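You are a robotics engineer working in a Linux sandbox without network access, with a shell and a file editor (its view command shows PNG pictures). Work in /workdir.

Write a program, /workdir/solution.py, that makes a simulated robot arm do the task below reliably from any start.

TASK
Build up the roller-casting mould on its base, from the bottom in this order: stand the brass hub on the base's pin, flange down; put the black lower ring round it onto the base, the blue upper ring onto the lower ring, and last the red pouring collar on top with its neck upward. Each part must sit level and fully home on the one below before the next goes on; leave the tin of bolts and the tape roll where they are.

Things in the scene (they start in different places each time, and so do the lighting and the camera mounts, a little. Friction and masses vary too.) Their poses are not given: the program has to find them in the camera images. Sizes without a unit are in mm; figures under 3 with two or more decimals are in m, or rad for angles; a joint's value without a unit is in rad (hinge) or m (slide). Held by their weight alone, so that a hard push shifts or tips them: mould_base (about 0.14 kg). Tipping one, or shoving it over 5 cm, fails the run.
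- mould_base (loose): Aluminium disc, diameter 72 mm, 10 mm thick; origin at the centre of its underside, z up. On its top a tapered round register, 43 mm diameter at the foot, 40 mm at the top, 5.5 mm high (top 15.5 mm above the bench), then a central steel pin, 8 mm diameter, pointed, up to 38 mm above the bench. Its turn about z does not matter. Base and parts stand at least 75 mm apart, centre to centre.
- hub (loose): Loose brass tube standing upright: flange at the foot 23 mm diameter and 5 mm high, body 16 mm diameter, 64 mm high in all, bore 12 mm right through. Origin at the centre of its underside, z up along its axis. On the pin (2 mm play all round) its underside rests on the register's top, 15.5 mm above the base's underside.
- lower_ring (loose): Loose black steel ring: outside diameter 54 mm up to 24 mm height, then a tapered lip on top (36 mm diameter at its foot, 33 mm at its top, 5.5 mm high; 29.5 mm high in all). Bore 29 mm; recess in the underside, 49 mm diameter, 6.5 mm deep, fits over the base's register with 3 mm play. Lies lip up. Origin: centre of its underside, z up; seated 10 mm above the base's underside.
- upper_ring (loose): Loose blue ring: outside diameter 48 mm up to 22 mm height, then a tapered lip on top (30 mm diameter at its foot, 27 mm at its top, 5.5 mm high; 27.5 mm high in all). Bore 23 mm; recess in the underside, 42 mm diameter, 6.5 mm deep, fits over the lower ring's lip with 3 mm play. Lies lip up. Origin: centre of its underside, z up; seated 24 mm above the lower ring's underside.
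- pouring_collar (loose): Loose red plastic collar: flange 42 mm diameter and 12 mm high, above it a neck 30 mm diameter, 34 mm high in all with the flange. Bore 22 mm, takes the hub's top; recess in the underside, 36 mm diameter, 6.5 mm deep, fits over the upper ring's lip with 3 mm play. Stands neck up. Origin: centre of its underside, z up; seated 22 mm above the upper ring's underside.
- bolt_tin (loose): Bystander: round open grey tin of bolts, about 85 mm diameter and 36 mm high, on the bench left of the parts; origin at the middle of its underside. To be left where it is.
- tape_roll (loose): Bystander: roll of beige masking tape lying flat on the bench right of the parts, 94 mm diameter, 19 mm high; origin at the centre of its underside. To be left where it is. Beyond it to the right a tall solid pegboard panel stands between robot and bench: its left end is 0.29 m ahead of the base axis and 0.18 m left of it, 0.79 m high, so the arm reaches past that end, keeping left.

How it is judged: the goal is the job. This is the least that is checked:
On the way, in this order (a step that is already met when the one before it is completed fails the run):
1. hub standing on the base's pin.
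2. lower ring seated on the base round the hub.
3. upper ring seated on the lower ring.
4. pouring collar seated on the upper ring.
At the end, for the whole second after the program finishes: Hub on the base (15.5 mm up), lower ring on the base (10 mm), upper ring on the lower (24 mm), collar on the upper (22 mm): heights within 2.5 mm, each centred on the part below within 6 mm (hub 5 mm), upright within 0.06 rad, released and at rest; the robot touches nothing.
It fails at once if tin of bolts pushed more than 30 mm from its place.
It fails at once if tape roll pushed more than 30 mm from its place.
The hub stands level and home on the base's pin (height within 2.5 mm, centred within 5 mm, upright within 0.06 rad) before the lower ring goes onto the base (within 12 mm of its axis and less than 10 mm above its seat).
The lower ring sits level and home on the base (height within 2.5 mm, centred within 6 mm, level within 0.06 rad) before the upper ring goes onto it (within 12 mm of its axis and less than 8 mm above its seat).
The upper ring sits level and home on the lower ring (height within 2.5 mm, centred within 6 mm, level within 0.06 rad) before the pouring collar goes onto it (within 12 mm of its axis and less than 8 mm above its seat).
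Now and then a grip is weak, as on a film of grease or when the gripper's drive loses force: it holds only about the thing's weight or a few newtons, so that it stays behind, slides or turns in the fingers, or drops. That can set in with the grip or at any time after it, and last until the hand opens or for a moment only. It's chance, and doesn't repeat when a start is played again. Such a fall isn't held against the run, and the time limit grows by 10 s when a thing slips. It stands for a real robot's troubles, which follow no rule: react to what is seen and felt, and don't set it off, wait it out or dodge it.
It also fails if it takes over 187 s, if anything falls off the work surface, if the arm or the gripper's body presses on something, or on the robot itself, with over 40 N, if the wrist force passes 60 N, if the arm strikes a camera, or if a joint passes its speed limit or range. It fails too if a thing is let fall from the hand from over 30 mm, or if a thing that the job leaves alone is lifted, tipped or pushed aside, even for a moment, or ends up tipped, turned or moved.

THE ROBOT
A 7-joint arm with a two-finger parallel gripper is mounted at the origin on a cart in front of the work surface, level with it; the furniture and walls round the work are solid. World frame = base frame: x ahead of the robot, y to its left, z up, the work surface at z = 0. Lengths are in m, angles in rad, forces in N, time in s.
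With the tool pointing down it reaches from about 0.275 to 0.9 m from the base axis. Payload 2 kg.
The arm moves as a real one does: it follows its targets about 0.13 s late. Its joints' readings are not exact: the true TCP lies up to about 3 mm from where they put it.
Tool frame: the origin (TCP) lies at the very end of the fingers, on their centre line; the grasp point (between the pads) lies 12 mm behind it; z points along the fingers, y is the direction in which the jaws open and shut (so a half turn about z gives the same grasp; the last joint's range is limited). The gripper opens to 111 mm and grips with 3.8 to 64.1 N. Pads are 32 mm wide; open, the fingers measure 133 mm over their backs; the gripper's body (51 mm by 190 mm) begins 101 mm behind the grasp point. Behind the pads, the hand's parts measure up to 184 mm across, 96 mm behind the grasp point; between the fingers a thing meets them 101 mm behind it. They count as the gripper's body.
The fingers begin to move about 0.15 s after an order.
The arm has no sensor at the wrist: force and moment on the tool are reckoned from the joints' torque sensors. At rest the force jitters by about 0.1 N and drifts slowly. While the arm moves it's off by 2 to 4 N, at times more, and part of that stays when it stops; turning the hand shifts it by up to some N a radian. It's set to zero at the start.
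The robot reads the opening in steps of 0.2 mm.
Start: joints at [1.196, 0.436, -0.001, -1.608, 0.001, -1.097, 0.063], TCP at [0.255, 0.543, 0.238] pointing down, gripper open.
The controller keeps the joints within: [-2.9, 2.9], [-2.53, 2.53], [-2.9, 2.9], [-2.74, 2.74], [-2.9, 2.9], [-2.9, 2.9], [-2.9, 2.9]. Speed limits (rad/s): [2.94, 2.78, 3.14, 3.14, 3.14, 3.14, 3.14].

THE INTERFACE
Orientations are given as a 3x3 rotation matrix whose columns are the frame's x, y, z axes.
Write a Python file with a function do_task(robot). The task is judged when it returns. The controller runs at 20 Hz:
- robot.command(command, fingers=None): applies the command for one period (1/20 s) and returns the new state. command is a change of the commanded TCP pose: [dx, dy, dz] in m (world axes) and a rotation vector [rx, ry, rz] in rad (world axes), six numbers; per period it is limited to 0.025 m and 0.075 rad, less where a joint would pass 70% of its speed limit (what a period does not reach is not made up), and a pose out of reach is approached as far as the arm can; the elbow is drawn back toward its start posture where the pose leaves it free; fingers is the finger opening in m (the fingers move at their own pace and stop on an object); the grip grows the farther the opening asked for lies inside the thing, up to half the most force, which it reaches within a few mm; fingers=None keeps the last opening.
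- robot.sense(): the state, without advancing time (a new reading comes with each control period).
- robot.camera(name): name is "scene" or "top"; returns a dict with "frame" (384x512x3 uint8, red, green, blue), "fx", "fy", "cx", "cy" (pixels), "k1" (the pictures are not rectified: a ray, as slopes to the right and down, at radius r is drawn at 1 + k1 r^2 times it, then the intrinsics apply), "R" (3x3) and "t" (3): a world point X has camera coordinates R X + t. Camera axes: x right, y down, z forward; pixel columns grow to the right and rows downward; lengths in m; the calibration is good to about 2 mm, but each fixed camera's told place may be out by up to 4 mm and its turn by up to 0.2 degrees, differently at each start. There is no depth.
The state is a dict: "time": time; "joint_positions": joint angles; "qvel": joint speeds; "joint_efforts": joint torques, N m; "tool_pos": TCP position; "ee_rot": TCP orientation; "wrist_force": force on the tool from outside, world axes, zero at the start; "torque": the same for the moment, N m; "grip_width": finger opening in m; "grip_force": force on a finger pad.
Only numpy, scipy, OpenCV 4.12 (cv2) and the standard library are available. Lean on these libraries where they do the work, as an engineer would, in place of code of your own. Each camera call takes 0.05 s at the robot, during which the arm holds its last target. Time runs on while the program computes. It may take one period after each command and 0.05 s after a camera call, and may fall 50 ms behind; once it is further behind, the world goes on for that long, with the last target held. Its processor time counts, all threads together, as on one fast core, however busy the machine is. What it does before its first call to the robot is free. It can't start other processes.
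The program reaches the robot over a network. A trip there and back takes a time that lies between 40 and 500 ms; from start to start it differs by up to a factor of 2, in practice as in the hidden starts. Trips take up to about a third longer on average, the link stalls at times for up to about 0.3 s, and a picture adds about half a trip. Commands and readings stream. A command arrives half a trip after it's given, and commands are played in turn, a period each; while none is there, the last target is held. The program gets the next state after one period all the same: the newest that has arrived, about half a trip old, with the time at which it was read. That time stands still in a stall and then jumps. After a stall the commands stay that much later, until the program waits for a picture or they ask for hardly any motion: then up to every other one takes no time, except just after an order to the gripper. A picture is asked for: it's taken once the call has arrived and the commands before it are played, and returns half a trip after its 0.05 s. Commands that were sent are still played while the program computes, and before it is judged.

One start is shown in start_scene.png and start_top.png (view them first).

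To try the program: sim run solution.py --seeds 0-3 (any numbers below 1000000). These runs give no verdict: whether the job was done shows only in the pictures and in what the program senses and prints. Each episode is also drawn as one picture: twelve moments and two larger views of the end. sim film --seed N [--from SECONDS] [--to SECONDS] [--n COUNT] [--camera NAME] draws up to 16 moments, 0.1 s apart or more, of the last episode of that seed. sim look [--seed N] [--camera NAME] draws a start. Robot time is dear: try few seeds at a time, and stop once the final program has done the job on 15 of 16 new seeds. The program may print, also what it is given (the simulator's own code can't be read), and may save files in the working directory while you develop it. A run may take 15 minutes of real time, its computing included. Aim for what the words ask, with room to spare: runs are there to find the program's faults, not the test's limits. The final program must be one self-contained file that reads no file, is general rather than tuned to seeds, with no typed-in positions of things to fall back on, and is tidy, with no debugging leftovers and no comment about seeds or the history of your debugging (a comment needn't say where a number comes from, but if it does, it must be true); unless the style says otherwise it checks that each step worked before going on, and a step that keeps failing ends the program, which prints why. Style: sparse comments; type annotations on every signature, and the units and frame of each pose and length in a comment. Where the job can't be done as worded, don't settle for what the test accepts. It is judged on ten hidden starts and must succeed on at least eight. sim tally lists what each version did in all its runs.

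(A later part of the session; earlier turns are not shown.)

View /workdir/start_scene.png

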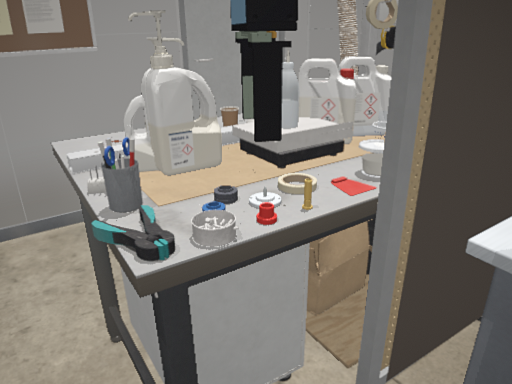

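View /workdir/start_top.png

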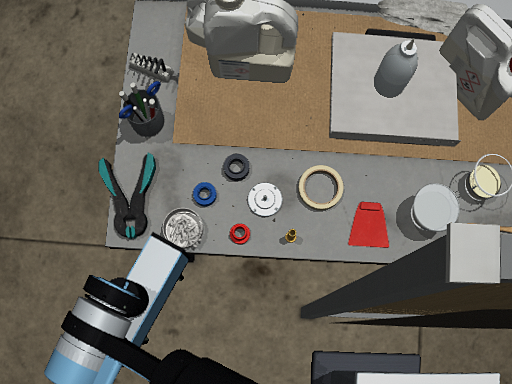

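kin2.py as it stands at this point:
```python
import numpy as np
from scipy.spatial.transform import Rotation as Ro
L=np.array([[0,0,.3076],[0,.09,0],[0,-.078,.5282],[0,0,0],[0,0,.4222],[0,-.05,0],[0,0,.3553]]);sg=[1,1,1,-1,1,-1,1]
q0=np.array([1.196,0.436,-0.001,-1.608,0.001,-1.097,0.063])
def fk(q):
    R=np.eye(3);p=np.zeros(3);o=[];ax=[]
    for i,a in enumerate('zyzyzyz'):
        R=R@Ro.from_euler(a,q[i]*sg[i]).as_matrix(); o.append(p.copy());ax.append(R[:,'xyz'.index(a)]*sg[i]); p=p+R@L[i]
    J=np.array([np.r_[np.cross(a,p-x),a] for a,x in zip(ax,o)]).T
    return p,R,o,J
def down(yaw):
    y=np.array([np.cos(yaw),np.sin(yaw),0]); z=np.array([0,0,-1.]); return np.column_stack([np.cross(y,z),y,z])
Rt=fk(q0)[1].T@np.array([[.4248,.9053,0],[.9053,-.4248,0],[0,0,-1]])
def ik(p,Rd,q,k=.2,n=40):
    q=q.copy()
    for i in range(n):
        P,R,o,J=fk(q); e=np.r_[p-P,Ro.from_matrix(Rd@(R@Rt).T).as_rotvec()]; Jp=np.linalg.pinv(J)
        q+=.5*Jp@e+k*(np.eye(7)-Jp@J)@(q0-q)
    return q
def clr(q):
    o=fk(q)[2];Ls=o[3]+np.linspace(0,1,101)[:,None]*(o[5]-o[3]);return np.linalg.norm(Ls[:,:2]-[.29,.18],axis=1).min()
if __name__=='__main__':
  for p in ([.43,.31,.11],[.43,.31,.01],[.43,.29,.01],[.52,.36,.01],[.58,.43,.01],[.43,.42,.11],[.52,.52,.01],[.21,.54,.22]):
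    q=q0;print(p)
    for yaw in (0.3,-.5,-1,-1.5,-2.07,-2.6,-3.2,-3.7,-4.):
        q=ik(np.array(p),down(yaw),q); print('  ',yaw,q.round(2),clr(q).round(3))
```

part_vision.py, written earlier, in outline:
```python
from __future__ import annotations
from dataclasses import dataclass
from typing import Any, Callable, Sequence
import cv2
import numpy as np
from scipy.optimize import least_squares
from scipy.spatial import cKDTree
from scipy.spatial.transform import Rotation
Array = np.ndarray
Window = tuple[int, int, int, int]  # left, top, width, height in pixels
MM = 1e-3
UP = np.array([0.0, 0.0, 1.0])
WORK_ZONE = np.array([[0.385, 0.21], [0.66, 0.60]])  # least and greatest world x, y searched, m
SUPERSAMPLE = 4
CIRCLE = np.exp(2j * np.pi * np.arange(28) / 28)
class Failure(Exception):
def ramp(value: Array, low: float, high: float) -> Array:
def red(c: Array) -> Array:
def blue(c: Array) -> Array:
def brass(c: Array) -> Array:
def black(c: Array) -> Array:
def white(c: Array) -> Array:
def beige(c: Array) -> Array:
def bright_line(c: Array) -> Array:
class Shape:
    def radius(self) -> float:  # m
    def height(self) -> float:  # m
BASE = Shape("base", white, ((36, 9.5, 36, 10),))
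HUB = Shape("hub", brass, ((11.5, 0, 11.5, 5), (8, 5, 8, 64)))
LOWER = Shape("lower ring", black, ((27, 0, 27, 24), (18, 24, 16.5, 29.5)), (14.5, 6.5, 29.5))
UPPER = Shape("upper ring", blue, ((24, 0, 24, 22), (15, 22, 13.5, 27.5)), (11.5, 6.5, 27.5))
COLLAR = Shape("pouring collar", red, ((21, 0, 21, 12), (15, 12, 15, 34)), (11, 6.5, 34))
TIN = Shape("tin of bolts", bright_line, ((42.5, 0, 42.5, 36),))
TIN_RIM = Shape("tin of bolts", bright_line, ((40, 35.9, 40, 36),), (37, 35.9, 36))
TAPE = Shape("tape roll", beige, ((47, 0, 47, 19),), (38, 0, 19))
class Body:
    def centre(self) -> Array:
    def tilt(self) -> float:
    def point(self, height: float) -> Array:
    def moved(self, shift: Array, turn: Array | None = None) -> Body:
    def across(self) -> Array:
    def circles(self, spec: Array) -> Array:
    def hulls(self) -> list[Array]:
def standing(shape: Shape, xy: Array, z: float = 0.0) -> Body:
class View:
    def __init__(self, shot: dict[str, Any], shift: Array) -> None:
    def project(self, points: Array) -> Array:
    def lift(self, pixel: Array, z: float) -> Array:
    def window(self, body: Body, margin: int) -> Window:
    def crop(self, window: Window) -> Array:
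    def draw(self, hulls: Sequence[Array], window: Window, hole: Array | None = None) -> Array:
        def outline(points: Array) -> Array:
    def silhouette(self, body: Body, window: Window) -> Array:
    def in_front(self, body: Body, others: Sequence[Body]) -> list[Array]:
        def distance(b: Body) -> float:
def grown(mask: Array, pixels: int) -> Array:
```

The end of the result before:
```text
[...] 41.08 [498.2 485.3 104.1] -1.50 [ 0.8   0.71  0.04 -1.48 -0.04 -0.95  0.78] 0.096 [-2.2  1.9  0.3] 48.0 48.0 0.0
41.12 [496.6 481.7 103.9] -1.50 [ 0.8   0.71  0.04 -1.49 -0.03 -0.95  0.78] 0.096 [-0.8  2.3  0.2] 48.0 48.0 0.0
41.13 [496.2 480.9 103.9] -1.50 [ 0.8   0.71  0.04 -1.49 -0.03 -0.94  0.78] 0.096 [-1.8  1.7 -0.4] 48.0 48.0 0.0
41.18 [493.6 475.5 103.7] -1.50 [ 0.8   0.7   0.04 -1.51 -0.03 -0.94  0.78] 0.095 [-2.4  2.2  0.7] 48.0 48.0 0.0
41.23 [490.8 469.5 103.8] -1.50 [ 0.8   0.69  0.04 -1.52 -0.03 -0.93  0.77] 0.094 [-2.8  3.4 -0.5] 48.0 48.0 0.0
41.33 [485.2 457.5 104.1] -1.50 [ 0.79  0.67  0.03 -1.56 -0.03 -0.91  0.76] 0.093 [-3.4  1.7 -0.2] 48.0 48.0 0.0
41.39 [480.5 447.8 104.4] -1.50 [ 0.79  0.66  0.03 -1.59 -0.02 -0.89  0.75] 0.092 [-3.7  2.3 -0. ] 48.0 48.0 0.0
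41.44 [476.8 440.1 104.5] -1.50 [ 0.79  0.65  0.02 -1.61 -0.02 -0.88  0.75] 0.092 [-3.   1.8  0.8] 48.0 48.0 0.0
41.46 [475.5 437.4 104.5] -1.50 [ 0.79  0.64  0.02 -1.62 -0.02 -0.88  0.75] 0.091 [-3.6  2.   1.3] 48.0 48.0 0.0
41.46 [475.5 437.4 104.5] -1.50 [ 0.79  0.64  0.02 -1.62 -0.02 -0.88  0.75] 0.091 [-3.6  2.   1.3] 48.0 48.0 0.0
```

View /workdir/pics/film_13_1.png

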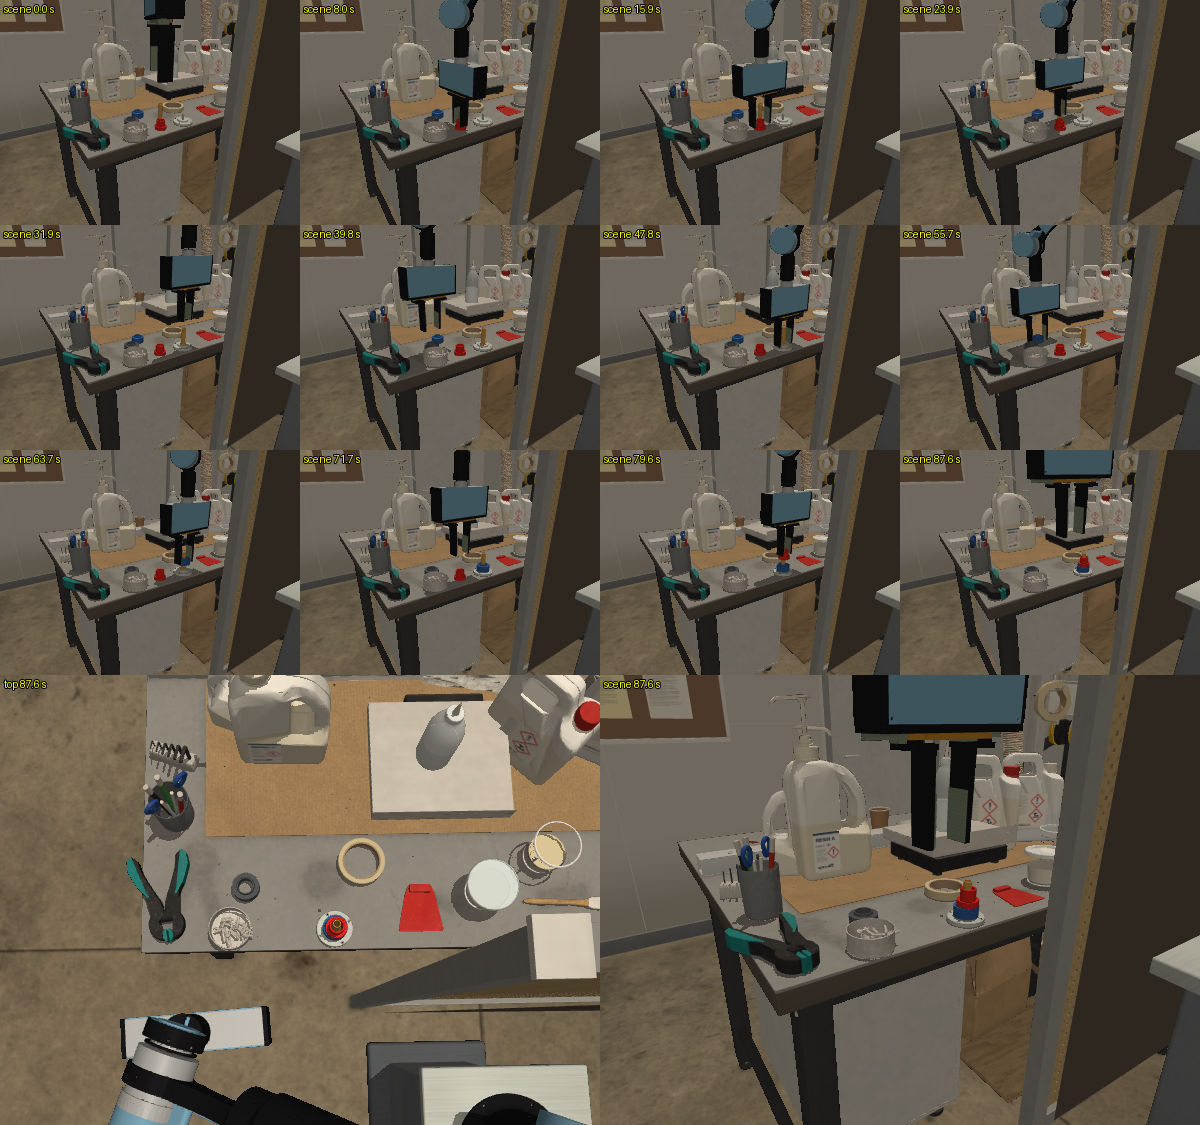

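```bash
cd /workdir; cat > nul.py <<'E'
import pickle,numpy as np,cv2
from kin2 import *
from scipy.optimize import least_squares
from part_vision import View
np.set_printoptions(precision=3,suppress=True,linewidth=200)
log,pics=pickle.load(open('data/probe2.pkl','rb'))
runs=[[s for k,c,s in pickle.load(open(f,'rb')) if k=='cmd'] for f in('data/run_219476_1291.pkl','data/run_219648_1292.pkl')]+[log]
A=[];b=[]
for r in runs:
    for s,u in zip(r[:-6:3],r[6::3]):
        dt=u['time']-s['time']
        if not .2<dt<.45: continue
        q=(s['joint_positions']+u['joint_positions'])/2; J=fk(q)[3]; n=np.linalg.svd(J)[2][-1]; n*=np.sign(n[2])
        A.append(n*(q0-q)); b.append(n@(u['joint_positions']-s['joint_positions'])/dt)
A=np.array(A);b=np.array(b); w=np.linalg.lstsq(A,b,rcond=None)[0];print(w,(A@w-b).std(),b.std())
ims=[]
for p in pics:
  if p['tag'] in ('a','touch','mid','e'):
    v=View(p['top'],np.zeros(3)); im=cv2.resize(p['top']['frame'][...,::-1],None,fx=2,fy=2); im=(255*(im/255.)**.6).astype(np.uint8)
    q=p['s']['joint_positions']; R=np.eye(3)
    for i,a in enumerate('zyzy'): R=R@Ro.from_euler(a,q[i]*sg[i]).as_matrix()
    e=fk(q)[2][3]
    for y in np.arange(-.1,.101,.02):
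        for z in np.arange(-.06,.43,.02):
            c=(0,0,255) if abs(y)<1e-6 or abs(z)<1e-6 else (0,255,0)
            cv2.circle(im,tuple((v.project(e+R@[0,y,z])*2).astype(int).tolist()),2,c,-1)
    ims.append(im)
cv2.imwrite('z.png',np.vstack([np.hstack(ims[:2]),np.hstack(ims[2:])]))
E
python3 nul.py; sim film --seed 0 --from 10.6 --to 11.2 --n 4 --camera top
```

View /workdir/z.png

View /workdir/pics/film_13_0.png

```text
[-0.02   0.279  0.396  0.682  0.72   0.146  0.003] 0.009247162256764434 0.058618571608476125
picture: /workdir/pics/part_0_0.png
```

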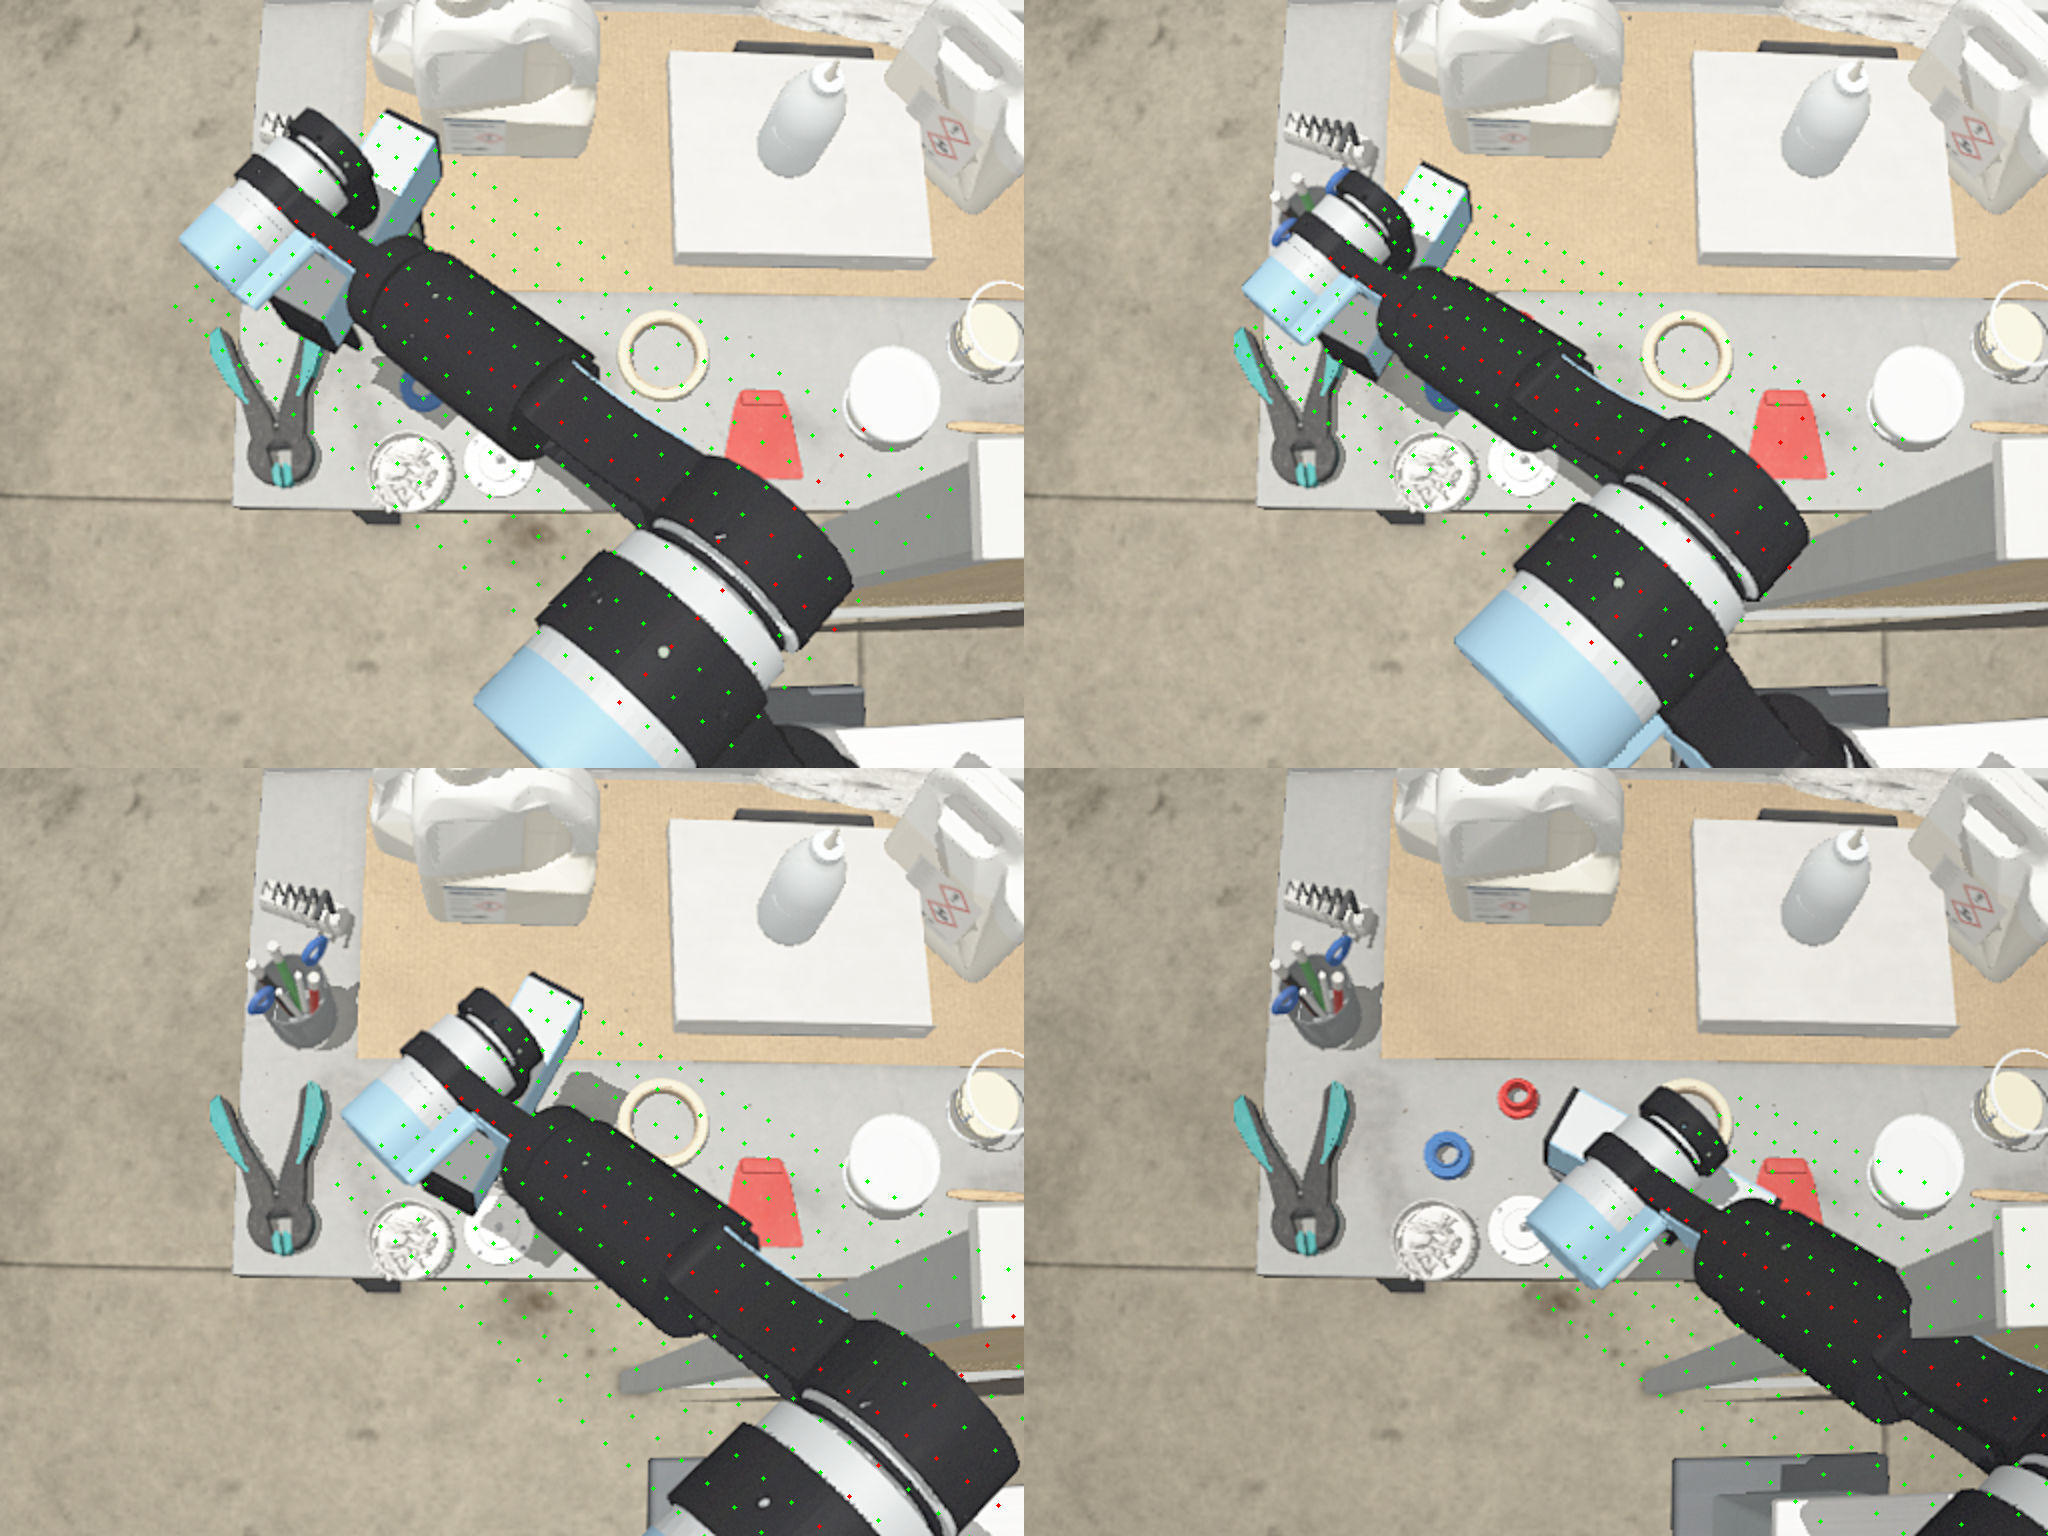

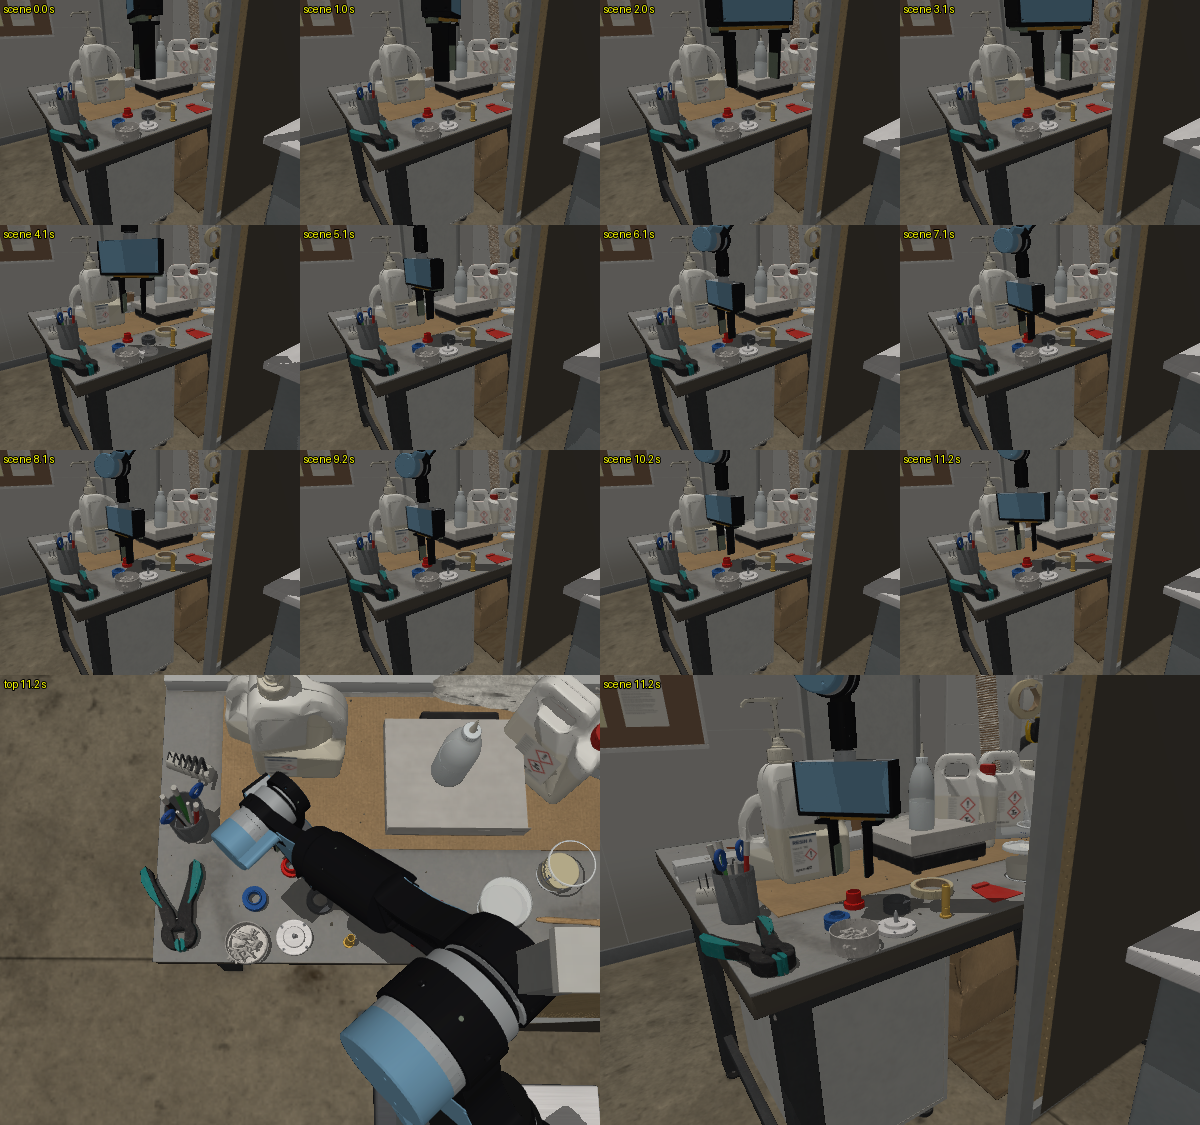

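```bash
cd /workdir; cat > kin3.py <<'E'
import pickle,numpy as np
from kin2 import *
np.set_printoptions(precision=3,suppress=True,linewidth=200)
W=np.array([-0.02,0.279,0.396,0.682,0.72,0.146,0.003])
th=np.linspace(0,2*np.pi,24,endpoint=False);c,s=np.cos(th),np.sin(th)
pts=np.vstack([np.c_[.052*c,0*c-.036,.052*s]]+[np.c_[.043*c,-.01+.043*s,0*c+z] for z in (.17,.22,.29)])
e0=pts[:24]; m0=pts[24:48]
pts=np.vstack([pts]+[e0+u*(m0[np.argmin(m0[:,1])]+np.c_[e0[:,0]*.4,0*c,0*c]-e0) for u in np.linspace(0,1,12)]+[np.c_[.043*c,-.01+.043*s,0*c+z] for z in np.linspace(.17,.29,12)])
def gap(q,corner=(.29,.18),x1=.33):
    R=np.eye(3)
    for i,a in enumerate('zyzy'): R=R@Ro.from_euler(a,q[i]*sg[i]).as_matrix()
    P=fk(q)[2][3]+pts@R.T
    dx=np.maximum(corner[0]-P[:,0],P[:,0]-x1);dy=P[:,1]-corner[1]
    return np.where((dx>0)&(dy>0),np.hypot(dx,dy),np.maximum(dx,dy)).min()
def step(q,p,Rd,dt=.05):
    q=q.copy()
    J=fk(q)[3];n=np.linalg.svd(J)[2][-1];q+=n*(n@(W*(q0-q)))*dt
    for i in range(3):
        P,R,o,J=fk(q); q+=np.linalg.pinv(J)@np.r_[p-P,Ro.from_matrix(Rd@(R@Rt).T).as_rotvec()]
    return q
def steady(p,Rd):
    q=ik(np.array(p),Rd,q0)
    for i in range(25): q=step(q,np.array(p),Rd,1.)
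    return q
V=(.275,.21)
if __name__=='__main__':
    L=[x for x in pickle.load(open('data/run_219476_1291.pkl','rb')) if x[0]=='cmd']; s=L[-1][2]; q=s['joint_positions'];print(s['time'])
    y0=np.arctan2(s['ee_rot'][1,1],s['ee_rot'][0,1])
    for i in range(14):
        q=step(q,s['tool_pos'],down(y0+i*.055)); print(round(y0+i*.055,2),q,round(gap(q),3),round(gap(q,V),3))
    log,pics=pickle.load(open('data/probe2.pkl','rb'))
    for p in pics: print(p['tag'],round(gap(p['s']['joint_positions']),3),round(gap(p['s']['joint_positions'],V),3))
    L=[x[2] for x in pickle.load(open('data/run_219648_1292.pkl','rb')) if x[0]=='cmd'][::5]; g=[gap(s['joint_positions']) for s in L];i=np.argmin(g);print('run1',min(g),L[i]['time'],L[i]['tool_pos'])
    for xy in([.435,.305],[.51,.36],[.57,.425],[.435,.41],[.51,.49]):
        print(xy,[(z,round(gap(q),3),round(gap(q,V),3)) for z in(.01,.05,.11) for q in [steady(xy+[z],down(-1.5))]])
E
python3 kin3.py
```

```text
10.95
-2.76 [ 0.642  0.774  0.092 -1.453 -0.082 -0.919  1.944] 0.003 -0.022
-2.7 [ 0.634  0.771  0.105 -1.457 -0.093 -0.918  1.897] 0.001 -0.024
-2.65 [ 0.627  0.769  0.117 -1.46  -0.103 -0.918  1.85 ] -0.002 -0.026
-2.59 [ 0.619  0.767  0.129 -1.464 -0.114 -0.918  1.803] -0.004 -0.026
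-2.54 [ 0.612  0.766  0.142 -1.467 -0.124 -0.917  1.756] -0.006 -0.026
-2.48 [ 0.604  0.764  0.153 -1.47  -0.134 -0.917  1.709] -0.008 -0.027
-2.43 [ 0.597  0.762  0.165 -1.473 -0.144 -0.917  1.661] -0.01 -0.027
-2.37 [ 0.59   0.761  0.177 -1.477 -0.154 -0.917  1.614] -0.012 -0.026
-2.32 [ 0.583  0.759  0.188 -1.48  -0.163 -0.917  1.566] -0.015 -0.027
-2.26 [ 0.576  0.758  0.199 -1.483 -0.173 -0.918  1.518] -0.017 -0.027
-2.21 [ 0.569  0.756  0.21  -1.486 -0.182 -0.918  1.47 ] -0.018 -0.026
-2.15 [ 0.562  0.755  0.221 -1.489 -0.19  -0.918  1.422] -0.018 -0.025
-2.1 [ 0.556  0.754  0.231 -1.492 -0.199 -0.918  1.374] -0.019 -0.026
-2.04 [ 0.549  0.753  0.242 -1.495 -0.208 -0.919  1.325] -0.02 -0.027
a 0.045 0.013
closed 0.042 0.011
touch 0.067 0.037
mid 0.032 0.0
b 0.044 0.012
c 0.028 -0.004
d 0.014 -0.014
e -0.01 -0.027
f 0.112 0.078
run1 0.01406860702886172 11.7 [0.423 0.422 0.069]
[0.435, 0.305] [(0.01, np.float64(0.017), np.float64(-0.011)), (0.05, np.float64(0.015), np.float64(-0.014)), (0.11, np.float64(0.011), np.float64(-0.016))]
[0.51, 0.36] [(0.01, np.float64(0.015), np.float64(-0.013)), (0.05, np.float64(0.011), np.float64(-0.015)), (0.11, np.float64(0.009), np.float64(-0.018))]
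[0.57, 0.425] [(0.01, np.float64(0.016), np.float64(-0.014)), (0.05, np.float64(0.011), np.float64(-0.015)), (0.11, np.float64(0.008), np.float64(-0.018))]
[0.435, 0.41] [(0.01, np.float64(0.065), np.float64(0.032)), (0.05, np.float64(0.062), np.float64(0.029)), (0.11, np.float64(0.058), np.float64(0.025))]
[0.51, 0.49] [(0.01, np.float64(0.058), np.float64(0.024)), (0.05, np.float64(0.054), np.float64(0.022)), (0.11, np.float64(0.051), np.float64(0.019))]
```

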